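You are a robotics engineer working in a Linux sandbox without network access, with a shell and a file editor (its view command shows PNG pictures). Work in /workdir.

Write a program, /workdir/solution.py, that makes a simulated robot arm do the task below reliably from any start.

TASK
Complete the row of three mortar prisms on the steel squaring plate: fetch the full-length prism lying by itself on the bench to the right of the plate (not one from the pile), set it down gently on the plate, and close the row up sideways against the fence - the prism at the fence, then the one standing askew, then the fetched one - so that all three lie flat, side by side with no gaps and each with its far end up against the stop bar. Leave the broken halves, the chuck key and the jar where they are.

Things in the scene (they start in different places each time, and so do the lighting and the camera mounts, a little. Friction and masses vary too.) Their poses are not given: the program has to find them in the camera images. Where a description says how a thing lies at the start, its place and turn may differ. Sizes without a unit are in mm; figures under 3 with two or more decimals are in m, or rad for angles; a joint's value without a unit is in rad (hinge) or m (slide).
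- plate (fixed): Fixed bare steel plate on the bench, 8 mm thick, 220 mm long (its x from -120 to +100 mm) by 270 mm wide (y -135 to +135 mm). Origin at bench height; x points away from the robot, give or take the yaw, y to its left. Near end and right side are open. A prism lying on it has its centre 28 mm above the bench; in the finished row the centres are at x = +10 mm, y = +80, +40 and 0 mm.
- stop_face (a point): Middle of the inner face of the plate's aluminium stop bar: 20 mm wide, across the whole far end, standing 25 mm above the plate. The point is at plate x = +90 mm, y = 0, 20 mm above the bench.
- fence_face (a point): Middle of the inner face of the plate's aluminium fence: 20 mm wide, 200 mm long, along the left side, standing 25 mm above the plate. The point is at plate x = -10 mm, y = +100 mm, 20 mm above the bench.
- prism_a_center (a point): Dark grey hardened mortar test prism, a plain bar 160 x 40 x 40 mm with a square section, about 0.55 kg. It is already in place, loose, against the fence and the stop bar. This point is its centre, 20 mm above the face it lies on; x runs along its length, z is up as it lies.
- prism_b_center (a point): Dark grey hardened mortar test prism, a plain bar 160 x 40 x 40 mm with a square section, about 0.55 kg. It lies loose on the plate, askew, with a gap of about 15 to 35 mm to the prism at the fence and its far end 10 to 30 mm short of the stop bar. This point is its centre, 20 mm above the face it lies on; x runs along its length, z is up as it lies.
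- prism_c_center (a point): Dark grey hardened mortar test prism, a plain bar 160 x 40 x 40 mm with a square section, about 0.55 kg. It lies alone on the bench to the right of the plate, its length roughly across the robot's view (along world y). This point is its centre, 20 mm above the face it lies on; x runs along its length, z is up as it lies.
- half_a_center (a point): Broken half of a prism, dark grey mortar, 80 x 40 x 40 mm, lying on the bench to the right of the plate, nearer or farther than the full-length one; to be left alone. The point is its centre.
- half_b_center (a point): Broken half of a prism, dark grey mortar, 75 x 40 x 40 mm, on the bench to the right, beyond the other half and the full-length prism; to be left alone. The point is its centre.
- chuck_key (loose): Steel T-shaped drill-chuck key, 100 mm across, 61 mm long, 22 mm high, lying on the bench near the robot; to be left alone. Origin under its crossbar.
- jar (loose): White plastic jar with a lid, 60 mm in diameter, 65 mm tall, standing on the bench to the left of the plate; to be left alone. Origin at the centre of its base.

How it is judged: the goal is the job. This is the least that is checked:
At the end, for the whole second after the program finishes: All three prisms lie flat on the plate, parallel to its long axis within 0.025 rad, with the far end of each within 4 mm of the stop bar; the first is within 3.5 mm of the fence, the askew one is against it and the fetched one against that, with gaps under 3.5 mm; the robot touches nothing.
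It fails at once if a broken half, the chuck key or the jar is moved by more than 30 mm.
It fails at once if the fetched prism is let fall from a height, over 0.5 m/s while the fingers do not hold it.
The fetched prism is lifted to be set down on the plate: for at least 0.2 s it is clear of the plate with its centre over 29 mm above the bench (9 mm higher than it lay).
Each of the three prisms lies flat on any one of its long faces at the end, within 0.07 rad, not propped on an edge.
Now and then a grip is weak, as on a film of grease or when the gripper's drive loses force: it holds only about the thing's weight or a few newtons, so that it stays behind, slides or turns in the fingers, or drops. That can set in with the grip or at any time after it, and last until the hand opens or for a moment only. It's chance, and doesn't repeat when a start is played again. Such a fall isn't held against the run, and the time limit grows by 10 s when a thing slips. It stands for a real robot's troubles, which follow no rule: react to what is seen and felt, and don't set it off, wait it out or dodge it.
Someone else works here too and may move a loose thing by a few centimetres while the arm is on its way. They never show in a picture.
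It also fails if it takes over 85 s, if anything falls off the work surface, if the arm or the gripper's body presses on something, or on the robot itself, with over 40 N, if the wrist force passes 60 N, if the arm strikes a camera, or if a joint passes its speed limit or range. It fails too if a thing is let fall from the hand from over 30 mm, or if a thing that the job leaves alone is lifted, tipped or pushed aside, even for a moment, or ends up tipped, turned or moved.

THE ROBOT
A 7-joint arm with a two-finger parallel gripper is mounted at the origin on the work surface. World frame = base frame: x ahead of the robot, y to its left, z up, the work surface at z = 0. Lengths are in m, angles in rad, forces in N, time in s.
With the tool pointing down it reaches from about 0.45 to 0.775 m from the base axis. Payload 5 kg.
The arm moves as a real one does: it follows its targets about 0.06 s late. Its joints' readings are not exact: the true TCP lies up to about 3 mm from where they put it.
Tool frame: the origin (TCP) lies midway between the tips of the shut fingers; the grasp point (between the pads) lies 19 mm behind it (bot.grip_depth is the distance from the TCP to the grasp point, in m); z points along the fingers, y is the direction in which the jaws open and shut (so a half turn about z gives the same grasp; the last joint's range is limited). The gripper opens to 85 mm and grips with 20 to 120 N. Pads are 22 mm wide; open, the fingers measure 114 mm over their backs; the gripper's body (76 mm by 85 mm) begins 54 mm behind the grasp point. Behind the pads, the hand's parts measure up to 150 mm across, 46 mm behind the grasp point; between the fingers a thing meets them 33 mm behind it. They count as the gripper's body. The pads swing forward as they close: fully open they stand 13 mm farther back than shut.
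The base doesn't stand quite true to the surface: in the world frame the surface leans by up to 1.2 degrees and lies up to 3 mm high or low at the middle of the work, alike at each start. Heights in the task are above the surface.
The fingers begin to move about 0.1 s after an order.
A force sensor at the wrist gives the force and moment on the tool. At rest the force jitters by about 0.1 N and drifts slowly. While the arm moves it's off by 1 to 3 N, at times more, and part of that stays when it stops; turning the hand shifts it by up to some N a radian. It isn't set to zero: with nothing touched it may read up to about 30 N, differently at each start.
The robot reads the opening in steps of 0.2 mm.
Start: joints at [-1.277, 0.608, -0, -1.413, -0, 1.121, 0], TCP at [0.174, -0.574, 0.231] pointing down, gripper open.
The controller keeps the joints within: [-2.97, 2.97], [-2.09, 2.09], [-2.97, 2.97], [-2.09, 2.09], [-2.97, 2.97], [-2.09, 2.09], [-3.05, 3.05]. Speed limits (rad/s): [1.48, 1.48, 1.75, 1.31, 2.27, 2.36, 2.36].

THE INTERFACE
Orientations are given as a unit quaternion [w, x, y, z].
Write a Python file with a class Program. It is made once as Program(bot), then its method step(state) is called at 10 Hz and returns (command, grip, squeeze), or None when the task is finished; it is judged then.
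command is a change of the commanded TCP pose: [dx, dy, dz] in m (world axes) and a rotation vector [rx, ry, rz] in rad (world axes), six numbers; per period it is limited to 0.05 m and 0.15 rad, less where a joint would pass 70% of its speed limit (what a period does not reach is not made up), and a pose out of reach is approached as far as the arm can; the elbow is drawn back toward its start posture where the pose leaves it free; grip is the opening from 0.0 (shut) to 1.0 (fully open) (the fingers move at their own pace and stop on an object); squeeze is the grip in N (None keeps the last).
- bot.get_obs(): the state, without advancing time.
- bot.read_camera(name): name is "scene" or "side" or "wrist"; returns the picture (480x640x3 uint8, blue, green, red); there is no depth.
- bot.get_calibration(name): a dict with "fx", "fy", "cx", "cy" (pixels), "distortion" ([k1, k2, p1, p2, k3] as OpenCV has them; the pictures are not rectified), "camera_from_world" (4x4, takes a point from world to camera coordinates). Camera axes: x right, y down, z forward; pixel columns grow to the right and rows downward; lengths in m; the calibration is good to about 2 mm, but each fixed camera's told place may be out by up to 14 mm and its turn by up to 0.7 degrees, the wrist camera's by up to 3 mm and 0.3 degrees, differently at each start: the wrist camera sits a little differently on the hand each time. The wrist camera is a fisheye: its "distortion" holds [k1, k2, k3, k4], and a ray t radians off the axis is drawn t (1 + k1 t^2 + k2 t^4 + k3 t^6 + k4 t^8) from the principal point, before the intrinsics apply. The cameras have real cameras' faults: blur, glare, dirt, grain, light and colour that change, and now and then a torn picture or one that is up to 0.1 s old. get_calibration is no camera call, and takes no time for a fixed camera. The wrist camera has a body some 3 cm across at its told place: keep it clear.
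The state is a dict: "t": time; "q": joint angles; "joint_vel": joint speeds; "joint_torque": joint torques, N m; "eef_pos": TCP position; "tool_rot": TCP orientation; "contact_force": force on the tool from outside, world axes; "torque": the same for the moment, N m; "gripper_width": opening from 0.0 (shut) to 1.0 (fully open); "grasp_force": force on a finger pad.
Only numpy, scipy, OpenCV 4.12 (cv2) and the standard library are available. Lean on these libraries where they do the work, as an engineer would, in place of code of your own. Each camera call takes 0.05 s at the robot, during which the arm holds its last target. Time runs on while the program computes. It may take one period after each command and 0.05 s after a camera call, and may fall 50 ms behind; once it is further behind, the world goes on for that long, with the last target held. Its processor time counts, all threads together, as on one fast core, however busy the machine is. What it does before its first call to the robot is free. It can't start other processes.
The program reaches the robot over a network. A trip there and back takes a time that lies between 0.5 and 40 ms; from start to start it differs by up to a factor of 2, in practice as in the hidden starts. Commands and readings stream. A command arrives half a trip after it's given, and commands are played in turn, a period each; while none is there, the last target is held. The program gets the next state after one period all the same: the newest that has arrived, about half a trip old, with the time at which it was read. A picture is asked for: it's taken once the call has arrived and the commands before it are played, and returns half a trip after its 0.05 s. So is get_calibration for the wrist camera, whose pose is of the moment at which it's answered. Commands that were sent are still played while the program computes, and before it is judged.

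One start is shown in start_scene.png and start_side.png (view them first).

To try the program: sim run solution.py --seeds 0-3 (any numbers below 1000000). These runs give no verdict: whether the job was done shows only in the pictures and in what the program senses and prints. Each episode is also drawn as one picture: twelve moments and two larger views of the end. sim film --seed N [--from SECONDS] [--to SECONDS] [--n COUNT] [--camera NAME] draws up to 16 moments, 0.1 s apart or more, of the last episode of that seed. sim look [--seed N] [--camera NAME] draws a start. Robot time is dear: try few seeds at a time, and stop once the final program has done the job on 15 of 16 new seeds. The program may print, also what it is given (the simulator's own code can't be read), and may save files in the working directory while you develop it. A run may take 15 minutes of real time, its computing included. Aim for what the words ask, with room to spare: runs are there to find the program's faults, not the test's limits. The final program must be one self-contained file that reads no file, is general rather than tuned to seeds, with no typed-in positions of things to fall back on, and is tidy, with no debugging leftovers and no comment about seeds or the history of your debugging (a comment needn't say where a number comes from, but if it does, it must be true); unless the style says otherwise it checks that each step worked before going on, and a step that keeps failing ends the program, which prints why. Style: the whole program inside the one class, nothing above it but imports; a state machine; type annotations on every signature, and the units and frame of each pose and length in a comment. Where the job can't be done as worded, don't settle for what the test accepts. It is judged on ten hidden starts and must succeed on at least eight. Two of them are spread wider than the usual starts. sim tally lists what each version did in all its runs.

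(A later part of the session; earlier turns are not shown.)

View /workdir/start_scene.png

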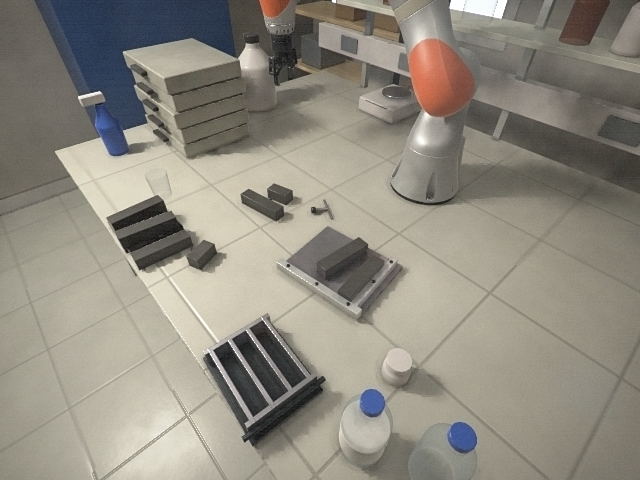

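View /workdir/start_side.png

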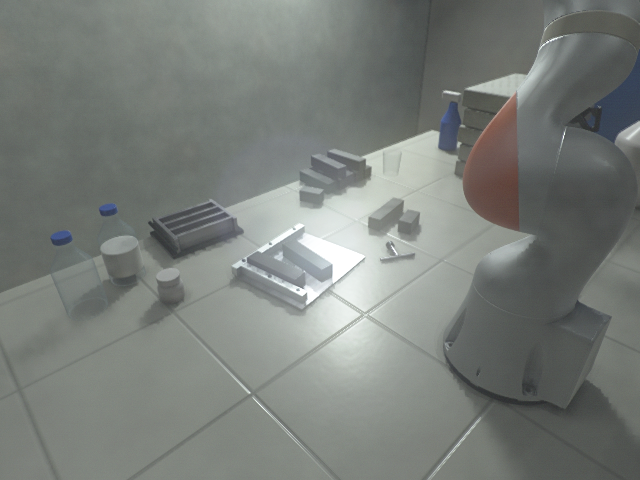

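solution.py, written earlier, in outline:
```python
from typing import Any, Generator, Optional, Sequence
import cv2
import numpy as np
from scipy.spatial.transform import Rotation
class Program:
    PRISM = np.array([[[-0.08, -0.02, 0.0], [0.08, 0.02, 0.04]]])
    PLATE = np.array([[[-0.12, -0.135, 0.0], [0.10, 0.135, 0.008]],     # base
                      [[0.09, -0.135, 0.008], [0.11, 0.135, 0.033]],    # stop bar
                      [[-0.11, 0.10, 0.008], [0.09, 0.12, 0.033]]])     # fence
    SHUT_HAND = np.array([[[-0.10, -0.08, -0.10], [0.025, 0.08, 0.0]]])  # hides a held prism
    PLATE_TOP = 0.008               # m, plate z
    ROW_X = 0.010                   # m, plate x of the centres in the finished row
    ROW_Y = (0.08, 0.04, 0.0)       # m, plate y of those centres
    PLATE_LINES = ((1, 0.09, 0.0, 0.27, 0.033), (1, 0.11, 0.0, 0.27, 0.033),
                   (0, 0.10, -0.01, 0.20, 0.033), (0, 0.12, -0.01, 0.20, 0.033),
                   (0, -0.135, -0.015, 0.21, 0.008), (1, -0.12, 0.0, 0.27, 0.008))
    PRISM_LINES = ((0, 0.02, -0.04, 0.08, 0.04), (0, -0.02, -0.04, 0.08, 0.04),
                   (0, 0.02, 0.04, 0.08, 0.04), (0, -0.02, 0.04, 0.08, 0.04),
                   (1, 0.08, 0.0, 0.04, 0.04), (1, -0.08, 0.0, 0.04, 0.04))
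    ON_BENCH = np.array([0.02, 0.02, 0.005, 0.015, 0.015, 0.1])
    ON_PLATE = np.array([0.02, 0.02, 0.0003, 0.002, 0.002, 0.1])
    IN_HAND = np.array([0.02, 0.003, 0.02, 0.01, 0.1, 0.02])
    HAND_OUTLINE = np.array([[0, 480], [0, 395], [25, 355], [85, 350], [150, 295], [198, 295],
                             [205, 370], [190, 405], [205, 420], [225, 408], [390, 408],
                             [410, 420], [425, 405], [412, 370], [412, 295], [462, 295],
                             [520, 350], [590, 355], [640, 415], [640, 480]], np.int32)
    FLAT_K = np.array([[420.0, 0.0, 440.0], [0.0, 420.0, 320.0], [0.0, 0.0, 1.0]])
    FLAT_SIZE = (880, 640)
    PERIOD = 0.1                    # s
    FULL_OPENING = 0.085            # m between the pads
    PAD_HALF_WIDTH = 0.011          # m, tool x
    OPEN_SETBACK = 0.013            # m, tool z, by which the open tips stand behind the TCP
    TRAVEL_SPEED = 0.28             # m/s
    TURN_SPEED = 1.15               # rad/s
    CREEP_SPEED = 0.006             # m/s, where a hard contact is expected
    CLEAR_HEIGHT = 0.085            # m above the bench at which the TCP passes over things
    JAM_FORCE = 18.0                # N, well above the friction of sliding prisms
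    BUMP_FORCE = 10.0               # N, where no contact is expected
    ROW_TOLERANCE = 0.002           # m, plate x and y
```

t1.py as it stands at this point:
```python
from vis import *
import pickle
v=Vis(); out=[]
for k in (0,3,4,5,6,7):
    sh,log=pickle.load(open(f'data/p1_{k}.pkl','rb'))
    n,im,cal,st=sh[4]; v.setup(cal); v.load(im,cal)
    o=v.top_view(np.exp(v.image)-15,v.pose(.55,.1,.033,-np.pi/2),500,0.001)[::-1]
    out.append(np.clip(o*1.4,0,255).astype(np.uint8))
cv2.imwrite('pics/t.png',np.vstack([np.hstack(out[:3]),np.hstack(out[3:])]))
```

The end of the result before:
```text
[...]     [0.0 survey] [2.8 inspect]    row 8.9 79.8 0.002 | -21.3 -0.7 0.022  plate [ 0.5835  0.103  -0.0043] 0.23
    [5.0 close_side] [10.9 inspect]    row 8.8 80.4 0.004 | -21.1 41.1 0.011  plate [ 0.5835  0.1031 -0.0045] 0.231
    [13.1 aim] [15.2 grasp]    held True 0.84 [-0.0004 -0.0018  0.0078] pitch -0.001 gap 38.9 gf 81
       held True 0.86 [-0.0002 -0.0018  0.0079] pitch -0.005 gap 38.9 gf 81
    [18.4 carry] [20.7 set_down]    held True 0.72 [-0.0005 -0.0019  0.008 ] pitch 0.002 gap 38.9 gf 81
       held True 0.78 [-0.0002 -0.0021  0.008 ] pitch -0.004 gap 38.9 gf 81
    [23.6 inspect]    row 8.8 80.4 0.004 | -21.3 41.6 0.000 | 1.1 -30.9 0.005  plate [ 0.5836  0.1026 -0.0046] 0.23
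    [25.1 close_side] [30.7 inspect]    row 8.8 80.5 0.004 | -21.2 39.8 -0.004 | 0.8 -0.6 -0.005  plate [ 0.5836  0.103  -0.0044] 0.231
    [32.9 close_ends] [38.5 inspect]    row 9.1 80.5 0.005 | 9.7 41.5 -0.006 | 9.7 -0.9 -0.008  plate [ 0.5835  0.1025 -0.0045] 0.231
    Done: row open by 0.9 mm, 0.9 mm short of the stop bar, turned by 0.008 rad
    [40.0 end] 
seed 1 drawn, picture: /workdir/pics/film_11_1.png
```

View /workdir/pics/film_11_1.png

```bash
cd /workdir; cat > tr.py <<'E'
import pickle,sys,numpy as np
np.set_printoptions(precision=1,suppress=True,linewidth=200)
L,shots,cal=pickle.load(open(f'data/run_{sys.argv[1]}.pkl','rb'))
a=list(map(float,sys.argv[2:]))
for t0,t1 in zip(a[::2],a[1::2]):
  f0=None; print()
  for n,st,T,o in L:
    if t0<=st['t']<=t1:
        if f0 is None: f0=st['contact_force']
        print('%.2f'%st['t'],n,st['eef_pos']*1e3,'err',(T[:3,3]-st['eef_pos'])*1e3,'F',st['contact_force']-f0,'w %.1f gf %.0f'%(st['gripper_width']*85,st['grasp_force']))
E
python3 tr.py 1 7 11.1 21.5 23.7 28 30.8 35 38.6
cat > shots.py <<'E'
import pickle,sys,numpy as np,cv2,importlib.util
from solution import Program
L,shots,cal=pickle.load(open(f'data/run_{sys.argv[1]}.pkl','rb'))
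out=[]
for s in shots:
    o=np.clip(s['raw']*(150/np.percentile(s['raw'],80)),0,255).astype(np.uint8); cv2.putText(o,'%.1f %s'%(s['t'],s['name']),(5,20),0,.7,(0,0,255),2); out.append(o)
    print('%.1f'%s['t'],s['name'],[[round(a,2) for a,_ in p] for p in s['props']],[(n,round(q,2)) for n,q,_ in s['fits']])
if len(sys.argv)>2: out=[out[int(i)] for i in sys.argv[2:]]
while len(out)%3: out.append(out[0]*0)
cv2.imwrite('pics/t.png',np.vstack([np.hstack(out[i:i+3]) for i in range(0,len(out),3)]))
E
python3 shots.py 1
```

View /workdir/pics/t.png

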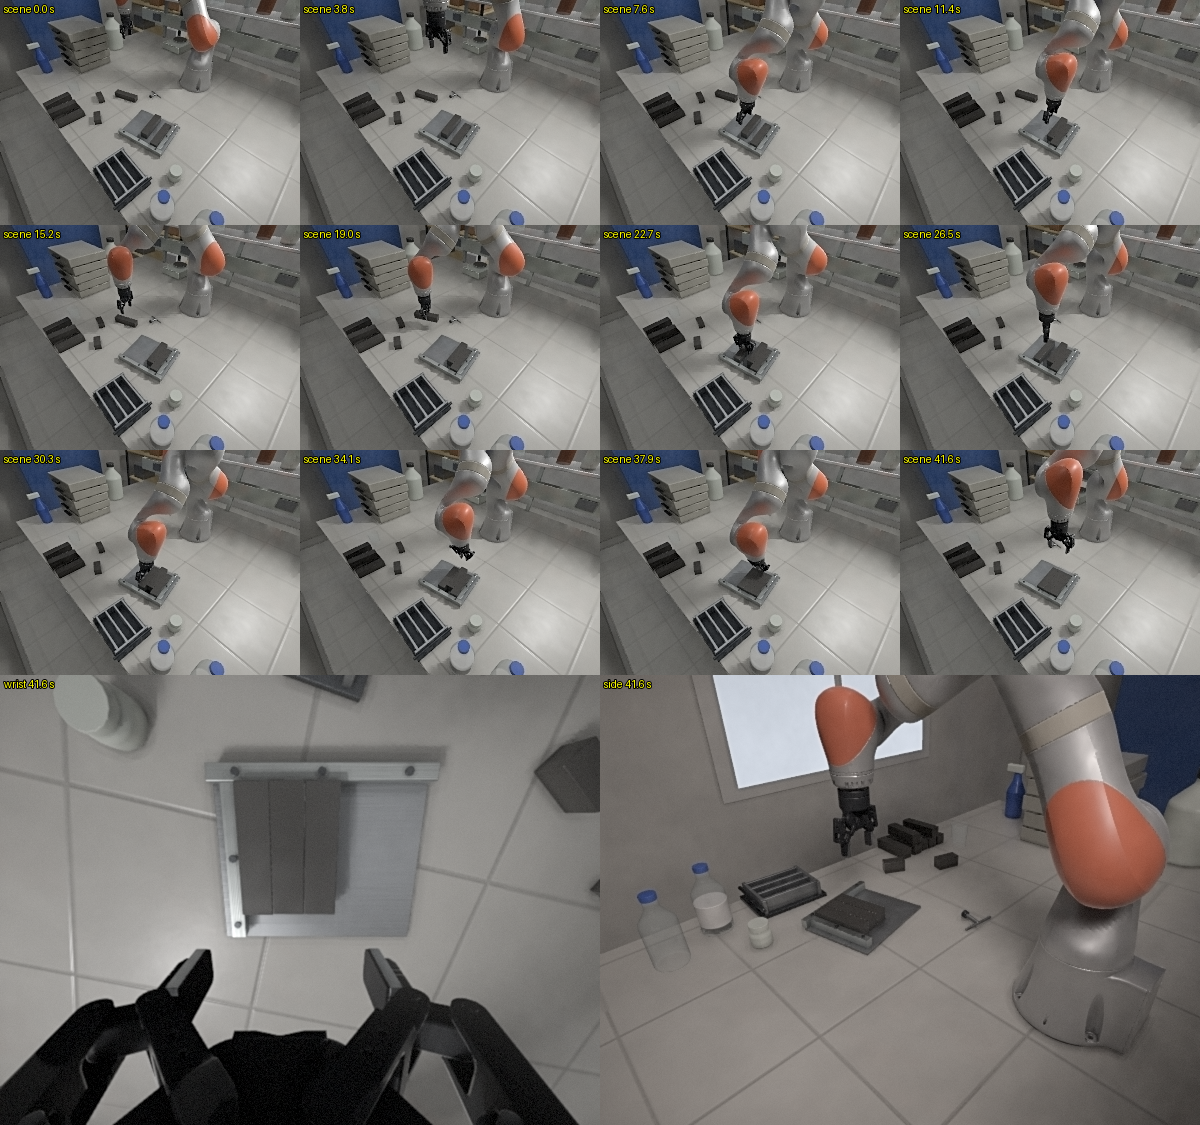

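```text

7.01 close_side [573.1  53.6  70.6] err [ 0.4 -0.8 -1.5] F [0. 0. 0.] w 85.0 gf 0
7.11 close_side [573.4  52.8  69. ] err [ 0.1 -0.   0.1] F [0.  0.3 0.1] w 85.0 gf 0
7.21 close_side [573.4  52.8  69. ] err [ 0.  -0.  -6.5] F [-0.1 -0.1  0.3] w 85.0 gf 0
7.31 close_side [573.6  52.8  66.7] err [ -0.2  -0.  -10.8] F [-0.2 -0.1  1.6] w 85.0 gf 0
7.41 close_side [573.5  52.8  60.1] err [ -0.1  -0.  -10.8] F [-0.2 -0.3  0.6] w 85.0 gf 0
7.51 close_side [573.5  52.8  53.4] err [ -0.   -0.  -10.7] F [-0.1 -0.2  0.9] w 85.0 gf 0
7.61 close_side [573.5  52.8  46.8] err [ -0.   -0.  -10.7] F [ 0.   0.4 -0.2] w 85.0 gf 0
7.71 close_side [573.4  52.8  40.2] err [ -0.   -0.  -10.7] F [0.5 0.3 0.6] w 85.0 gf 0
7.81 close_side [573.5  52.8  33.6] err [ -0.    0.  -10.7] F [-0.   0.6  1. ] w 85.0 gf 0
7.91 close_side [573.5  52.8  27. ] err [ -0.    0.  -10.7] F [-0.1 -0.   0.7] w 85.0 gf 0
8.01 close_side [573.5  52.8  20.4] err [ -0.   -0.  -10.7] F [-0.1  0.6  0.8] w 85.0 gf 0
8.11 close_side [573.5  52.8  13.8] err [ -0.   -0.  -10.7] F [0.2 0.4 0.6] w 85.0 gf 0
8.21 close_side [573.5  52.8   7.2] err [-0.   0.  -4.1] F [ 0.2  1.  -0.4] w 85.0 gf 0
8.31 close_side [573.2  52.8   2.9] err [0.2 0.  0.1] F [-0.3  0.2 -0.2] w 85.0 gf 0
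8.41 close_side [573.4  52.8   3. ] err [-0.8  3.5  0.1] F [0.  0.1 0.6] w 85.0 gf 0
8.51 close_side [573.1  54.    3.1] err [-1.3  5.8  0. ] F [ 0.2 -0.5  0.6] w 85.0 gf 0
8.61 close_side [572.3  57.6   3.1] err [-1.3  5.7  0. ] F [0.1 0.8 0. ] w 85.0 gf 0
8.71 close_side [571.5  61.1   3.1] err [-1.3  5.8  0. ] F [ 0.1 -0.9 -0. ] w 85.0 gf 0
8.81 close_side [570.7  64.6   3.1] err [-1.4  5.8  0. ] F [ 0.6 -0.5 -0.1] w 85.0 gf 0
8.91 close_side [569.8  68.1   3. ] err [-1.3  5.8  0. ] F [-0.3 -0.9 -0.7] w 85.0 gf 0
9.01 close_side [569.   71.6   3. ] err [-1.3  5.8  0. ] F [ 0.2 -0.6 -1. ] w 85.0 gf 0
9.11 close_side [568.2  75.1   3. ] err [-1.3  5.8  0. ] F [ 0.3 -1.2 -0.3] w 85.0 gf 0
9.21 close_side [567.4  78.7   3. ] err [-1.3  5.8  0. ] F [ 0.5 -0.6  0.3] w 85.0 gf 0
9.31 close_side [566.5  82.2   3. ] err [-1.3  5.8  0. ] F [ 0.5 -0.1 -0.6] w 85.0 gf 0
9.41 close_side [565.7  85.7   3. ] err [-0.9  4.   0. ] F [ 0.2 -0.2 -0.7] w 85.0 gf 0
9.51 close_side [565.   88.6   3. ] err [-0.7  2.9  0. ] F [ 0.4 -0.4 -0.3] w 85.0 gf 0
9.61 close_side [564.6  90.4   3. ] err [-0.7  2.9  0. ] F [ 0.3 -0.3 -0. ] w 85.0 gf 0
9.71 close_side [564.2  92.1   3. ] err [-0.7  3.   0. ] F [ 0.7 -0.2  0.1] w 85.0 gf 0
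9.81 close_side [563.8  93.9   3. ] err [-0.7  3.   0. ] F [ 0.3 -0.9  0.2] w 85.0 gf 0
9.91 close_side [563.4  95.7   3. ] err [-0.7  3.   0. ] F [-0.  -0.6 -0.5] w 85.0 gf 0
10.01 close_side [563.   97.5   3.1] err [-0.4  1.7  0. ] F [ 0.4 -0.7 -0.6] w 85.0 gf 0
10.11 close_side [562.6  98.8   3. ] err [-0.2  0.9  0. ] F [ 0.3 -1.1 -0.1] w 85.0 gf 1
10.21 close_side [562.5  99.3   3.1] err [-0.2  1.   0. ] F [ 0.9 -1.6 -0.2] w 85.0 gf 1
10.31 close_side [562.4  99.8   3. ] err [-0.2  1.1  0. ] F [ 1.5 -4.7 -0.9] w 85.0 gf 2
10.41 close_side [562.3  99.9   3. ] err [-0.3  1.5  0. ] F [ 3.  -9.4 -1.1] w 85.0 gf 5
10.51 close_side [562.3 100.1   3.1] err [-0.4  1.9 -0. ] F [  4.6 -14.4  -1. ] w 85.0 gf 7
10.61 close_side [562.2 100.3   3.1] err [ 0.6 -2.1 -0. ] F [  5.7 -19.4  -0.5] w 85.0 gf 10
10.71 close_side [562.4  99.6   3.1] err [ 1.3 -5.3 -0. ] F [ 1.1 -2.1 -1. ] w 85.0 gf 1
10.81 close_side [563.2  96.7   3.1] err [ 1.5 -6.3  0. ] F [0.  0.6 0.1] w 85.0 gf 0
10.91 inspect [564.1  92.8   3.1] err [ 0.6 -2.4  7. ] F [0.5 0.6 0.5] w 85.0 gf 0
11.01 inspect [564.5  90.1   5.6] err [ 0.2  0.2 18.5] F [ 0.1 -0.4 -0.9] w 85.0 gf 0

21.53 set_down [591.2  71.1  30.6] err [ 0.3  0.  -1.2] F [0. 0. 0.] w 38.9 gf 81
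21.63 set_down [591.2  71.1  29.1] err [0.3 0.  0.3] F [ 0.6 -0.4 -0.1] w 38.9 gf 81
21.73 set_down [591.3  71.1  29.2] err [ 0.2 -0.  -2.7] F [ 0.5 -0.4  0.3] w 38.9 gf 81
21.93 set_down [591.4  71.1  28.2] err [ 0.1 -0.1 -4.7] F [-0.  -0.7  0.3] w 38.9 gf 81
22.02 set_down [591.3  71.1  25.1] err [ 0.1 -0.1 -4.7] F [ 0.4 -0.3 -0.1] w 38.9 gf 81
22.12 set_down [591.2  71.   22.1] err [ 0.1 -0.  -4.6] F [ 0.5 -0.2 -0.3] w 38.9 gf 81
22.23 set_down [591.2  70.9  19.1] err [ 0.2  0.  -2.2] F [ 0.8 -0.5  0.1] w 38.9 gf 81
22.32 set_down [591.1  70.9  17. ] err [ 0.3  0.  -0.7] F [ 0.3 -0.2 -0.4] w 38.9 gf 81
22.43 set_down [591.1  70.9  16.4] err [ 0.2  0.  -0.7] F [ 0.4 -0.3  0. ] w 38.9 gf 81
22.52 set_down [591.2  70.9  15.9] err [ 0.2  0.  -0.7] F [ 0.2 -0.5  0.5] w 38.9 gf 81
22.62 set_down [591.2  70.9  15.3] err [ 0.2  0.  -0.7] F [-0.1 -0.2  0.4] w 38.9 gf 81
22.73 set_down [591.2  70.9  14.7] err [ 0.2  0.  -0.7] F [ 0.5 -0.2  0.2] w 38.9 gf 81
22.82 set_down [591.2  70.9  14.1] err [ 0.2  0.  -0.7] F [ 0.6 -0.2  0.3] w 38.9 gf 81
22.93 set_down [591.2  70.9  13.5] err [ 0.2  0.  -0.7] F [ 0.7 -0.   0.5] w 38.9 gf 81
23.02 set_down [591.2  70.9  13. ] err [ 0.2  0.  -0.7] F [0.2 0.1 0.5] w 38.9 gf 81
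23.12 set_down [591.2  70.9  12.4] err [ 0.2  0.  -0.7] F [0.5 0.2 3.4] w 38.9 gf 81
23.23 set_down [591.4  70.9  12.2] err [-0.   0.  -0.6] F [-3.  -0.1 23.2] w 38.9 gf 84
23.32 set_down [591.6  71.   12.2] err [-0.2 -0.  -0.5] F [-3.9 -0.3 27.3] w 38.9 gf 84
23.43 set_down [591.4  71.   11.7] err [-0.1 -0.  -0.1] F [0.4 0.  6.3] w 49.5 gf 0
23.52 set_down [591.4  71.   11.6] err [-0. -0. -0.] F [ 0.4 -0.   6.5] w 58.0 gf 0
23.62 inspect [591.4  71.   11.6] err [ 0.  -0.   9.3] F [ 0.5 -0.1  6.5] w 58.0 gf 0

28.03 close_side [601.9  29.1  26.7] err [ -0.    0.  -10.7] F [0. 0. 0.] w 85.0 gf 0
28.13 close_side [601.9  29.1  20.1] err [ -0.    0.  -10.7] F [0.3 0.2 0.4] w 85.0 gf 0
28.23 close_side [601.9  29.1  13.6] err [ -0.    0.  -10.7] F [ 0.1 -0.6 -0.2] w 85.0 gf 0
28.33 close_side [601.9  29.1   6.9] err [-0.  -0.  -4.1] F [ 0.2 -0.9 -0.2] w 85.0 gf 0
28.43 close_side [601.7  29.1   2.7] err [0.2 0.  0.2] F [-0.8 -0.8 -1.2] w 85.0 gf 0
28.53 close_side [601.8  29.1   2.7] err [-0.8  3.5  0.1] F [-0.5 -0.6  0.1] w 85.0 gf 0
28.63 close_side [601.6  30.3   2.8] err [-1.4  5.8  0. ] F [-0.6 -1.4 -0.3] w 85.0 gf 0
28.73 close_side [600.8  33.9   2.8] err [-1.4  5.7  0. ] F [-0.6 -0.2 -0.2] w 85.0 gf 0
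28.83 close_side [600.   37.4   2.8] err [-1.4  5.8  0. ] F [-0.1 -1.4 -0.6] w 85.0 gf 1
28.93 close_side [599.1  40.9   2.8] err [-1.3  5.8  0. ] F [-0.2 -1.1 -0.7] w 85.0 gf 0
29.03 close_side [598.3  44.4   2.8] err [-1.3  5.8  0. ] F [ 0.4 -1.2 -0.4] w 85.0 gf 0
29.13 close_side [597.5  47.9   2.8] err [-1.3  5.8  0. ] F [ 0.1 -1.1 -0.9] w 85.0 gf 0
29.23 close_side [596.6  51.4   2.8] err [-0.9  4.   0. ] F [-0.5 -1.2 -1.2] w 85.0 gf 0
29.33 close_side [596.   54.4   2.8] err [-0.7  2.9  0. ] F [-0.8 -1.3 -0.7] w 85.0 gf 0
29.43 close_side [595.5  56.1   2.8] err [-0.7  2.9  0. ] F [-0.1 -1.2 -0.8] w 85.0 gf 0
29.53 close_side [595.1  57.9   2.8] err [-0.7  3.   0. ] F [ 0.2 -1.2 -0.7] w 85.0 gf 0
29.63 close_side [594.7  59.7   2.8] err [-0.7  3.   0. ] F [ 0.4 -1.5 -0.7] w 85.0 gf 0
29.73 close_side [594.3  61.4   2.8] err [-0.7  3.   0. ] F [-0.2 -1.1 -0.9] w 85.0 gf 0
29.83 close_side [593.9  63.2   2.8] err [-0.4  1.8  0. ] F [-0.3 -1.3 -0.9] w 85.0 gf 0
29.93 close_side [593.6  64.5   2.8] err [-0.2  1.   0. ] F [-0.2 -1.2 -1. ] w 85.0 gf 0
30.03 close_side [593.4  65.1   2.8] err [-0.2  1.   0. ] F [-0.2 -1.2 -0.9] w 85.0 gf 0
30.13 close_side [593.3  65.6   2.8] err [-0.2  1.1  0. ] F [ 0.3 -4.4 -1.4] w 85.0 gf 2
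30.23 close_side [593.2  65.7   2.8] err [-0.3  1.5  0. ] F [ 1.8 -8.9 -2. ] w 85.0 gf 4
30.33 close_side [593.2  65.9   2.8] err [-0.4  1.9 -0. ] F [  3.  -13.9  -2.2] w 85.0 gf 7
30.43 close_side [593.2  66.    2.9] err [ 0.6 -2.2 -0.1] F [  4.9 -18.9  -2.1] w 85.0 gf 9
30.53 close_side [593.3  65.4   2.8] err [ 1.3 -5.4 -0. ] F [-0.1 -1.1 -1.3] w 85.0 gf 1
30.63 close_side [594.1  62.4   2.8] err [ 1.5 -6.4  0. ] F [-0.1 -0.5 -0. ] w 85.0 gf 0
30.73 inspect [595.   58.5   2.8] err [ 0.6 -2.4  7. ] F [-0.6  0.3 -0.3] w 85.0 gf 0

35.02 close_ends [451.5  92.2  43.3] err [ -0.   -0.  -10.3] F [0. 0. 0.] w 27.9 gf 0
35.12 close_ends [451.5  92.2  37. ] err [ -0.   -0.  -10.3] F [0.7 0.6 0.1] w 27.9 gf 0
35.22 close_ends [451.5  92.2  30.6] err [-0.  -0.  -3.9] F [ 0.2  0.4 -0.1] w 27.9 gf 0
35.32 close_ends [451.3  92.1  26.6] err [0.2 0.  0.1] F [ 0.6  0.7 -1.3] w 27.9 gf 0
35.42 close_ends [451.5  92.2  26.6] err [3.5 0.8 0.1] F [ 0.3  0.9 -0.3] w 27.9 gf 0
35.52 close_ends [452.8  92.4  26.7] err [5.8 1.4 0. ] F [ 0.4  0.4 -0.2] w 27.9 gf 0
35.62 close_ends [456.3  93.3  26.7] err [5.7 1.3 0. ] F [ 0.5  0.6 -0.4] w 27.9 gf 0
35.72 close_ends [459.8  94.1  26.7] err [5.7 1.3 0. ] F [0.2 1.  0.3] w 27.9 gf 0
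35.82 close_ends [463.3  94.9  26.7] err [5.8 1.3 0. ] F [-1.4  0.4 -0.9] w 27.9 gf 1
35.92 close_ends [466.8  95.7  26.7] err [5.8 1.4 0. ] F [-1.1  0.3  0. ] w 27.9 gf 1
36.02 close_ends [470.3  96.5  26.7] err [5.8 1.4 0. ] F [-0.9  0.1 -0.7] w 27.9 gf 0
36.12 close_ends [473.8  97.4  26.7] err [4.1 1.  0. ] F [-1.3 -0.  -1. ] w 27.9 gf 0
36.22 close_ends [476.7  98.   26.7] err [2.9 0.7 0. ] F [-0.7  0.4 -0.9] w 27.9 gf 0
36.32 close_ends [478.4  98.4  26.7] err [3.  0.7 0. ] F [-0.8  0.  -0.9] w 27.9 gf 0
36.42 close_ends [480.2  98.8  26.7] err [3.  0.8 0. ] F [-0.3 -0.5 -0.8] w 27.9 gf 0
36.52 close_ends [482.   99.3  26.7] err [3.  0.7 0. ] F [-0.5 -0.3 -1.3] w 27.9 gf 0
36.62 close_ends [483.8  99.7  26.7] err [3.  0.7 0. ] F [-0.7 -0.1 -0.9] w 27.9 gf 0
36.72 close_ends [485.5 100.1  26.7] err [1.8 0.5 0. ] F [-1.3 -0.4 -0.7] w 27.9 gf 1
36.82 close_ends [486.9 100.4  26.7] err [1.  0.3 0. ] F [-1.1 -0.3 -1.1] w 27.9 gf 1
36.92 close_ends [487.4 100.5  26.7] err [1.1 0.3 0. ] F [-1.6 -0.7 -0.7] w 27.9 gf 1
37.02 close_ends [487.9 100.7  26.7] err [1.1 0.3 0. ] F [-1.2 -0.7 -0.5] w 27.9 gf 1
37.12 close_ends [488.5 100.8  26.7] err [1.1 0.3 0. ] F [-1.4 -0.5 -0.9] w 27.9 gf 1
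37.22 close_ends [489.1 100.9  26.7] err [1.1 0.3 0. ] F [-1.1 -0.7 -0.9] w 27.9 gf 1
37.32 close_ends [489.6 101.   26.7] err [1.1 0.3 0. ] F [-1.3 -0.2 -0.7] w 27.9 gf 1
37.42 close_ends [490.2 101.2  26.7] err [1.1 0.3 0. ] F [-1.  -0.2 -0.7] w 27.9 gf 1
37.52 close_ends [490.8 101.3  26.7] err [1.1 0.3 0. ] F [-1.1 -0.5 -0.7] w 27.9 gf 1
37.62 close_ends [491.3 101.4  26.7] err [1.1 0.3 0. ] F [-1.  -0.3 -0.8] w 27.9 gf 1
37.72 close_ends [491.9 101.6  26.7] err [1.1 0.3 0. ] F [-1.  -0.2 -1. ] w 27.9 gf 1
37.82 close_ends [492.3 101.7  26.7] err [1.2 0.4 0. ] F [-4.1 -1.3 -1.1] w 27.9 gf 2
37.92 close_ends [492.5 101.7  26.6] err [1.6 0.5 0.1] F [-8.2 -2.3 -0.5] w 27.9 gf 4
38.02 close_ends [492.7 101.7  26.6] err [2.  0.6 0.1] F [-12.3  -3.4   0.1] w 27.9 gf 6
38.12 close_ends [492.8 101.7  26.6] err [2.4 0.7 0.1] F [-16.8  -4.6   1.1] w 27.9 gf 9
38.22 close_ends [493.  101.8  26.6] err [-1.7 -0.3  0.1] F [-21.1  -5.7   1.6] w 27.9 gf 11
38.32 close_ends [492.3 101.6  26.5] err [-4.9 -1.   0.2] F [-5.8 -2.2  1. ] w 27.9 gf 3
38.42 close_ends [489.8 101.1  26.6] err [-6.3 -1.5  0. ] F [ 0.8  1.2 -0.3] w 27.9 gf 0
38.52 inspect [486.  100.2  26.7] err [-2.4 -0.6  7.7] F [ 1.   1.2 -0.3] w 27.9 gf 0
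2.8 survey [[0.64, 0.51], [0.74, 0.48, 0.47, 0.38]] [(3, 0.63), (3, 0.64), (3, 0.4), (3, 0.39), (1, 0.61), (1, 0.35), (1, 0.36)]
5.0 inspect [[0.75, 0.57, 0.39, 0.39, 0.39, 0.35]] [(3, 0.59), (3, 0.57), (1, 0.72), (1, 0.62), (3, 0.59), (3, 0.58), (1, 0.72), (1, 0.63)]
13.1 inspect [[0.63, 0.62, 0.45, 0.42, 0.4, 0.34]] [(3, 0.57), (3, 0.57), (1, 0.48), (1, 0.56), (3, 0.57), (3, 0.57), (1, 0.64), (1, 0.56)]
15.2 aim [[0.77, 0.37, 0.36, 0.26]] [(1, 0.82), (1, 0.48), (1, 0.59), (1, 0.25)]
17.6 grasp [] [(1, 0.84)]
18.4 grasp [] [(1, 0.86)]
20.7 set_down [] [(1, 0.72)]
21.7 set_down [] [(1, 0.78)]
25.1 inspect [[0.81, 0.62, 0.59, 0.44, 0.38, 0.36]] [(3, 0.55), (3, 0.55), (1, 0.61), (1, 0.51), (1, 0.52), (3, 0.56), (3, 0.56), (1, 0.59), (1, 0.68), (1, 0.49)]
32.9 inspect [[0.72, 0.67, 0.62, 0.42, 0.4, 0.38]] [(3, 0.58), (3, 0.58), (1, 0.61), (1, 0.63), (1, 0.6), (3, 0.58), (3, 0.58), (1, 0.61), (1, 0.63), (1, 0.6)]
40.0 inspect [[0.74, 0.74, 0.62, 0.43, 0.41, 0.33]] [(3, 0.52), (3, 0.51), (1, 0.69), (1, 0.71), (1, 0.66), (3, 0.55), (3, 0.56), (1, 0.69), (1, 0.71), (1, 0.66)]
```

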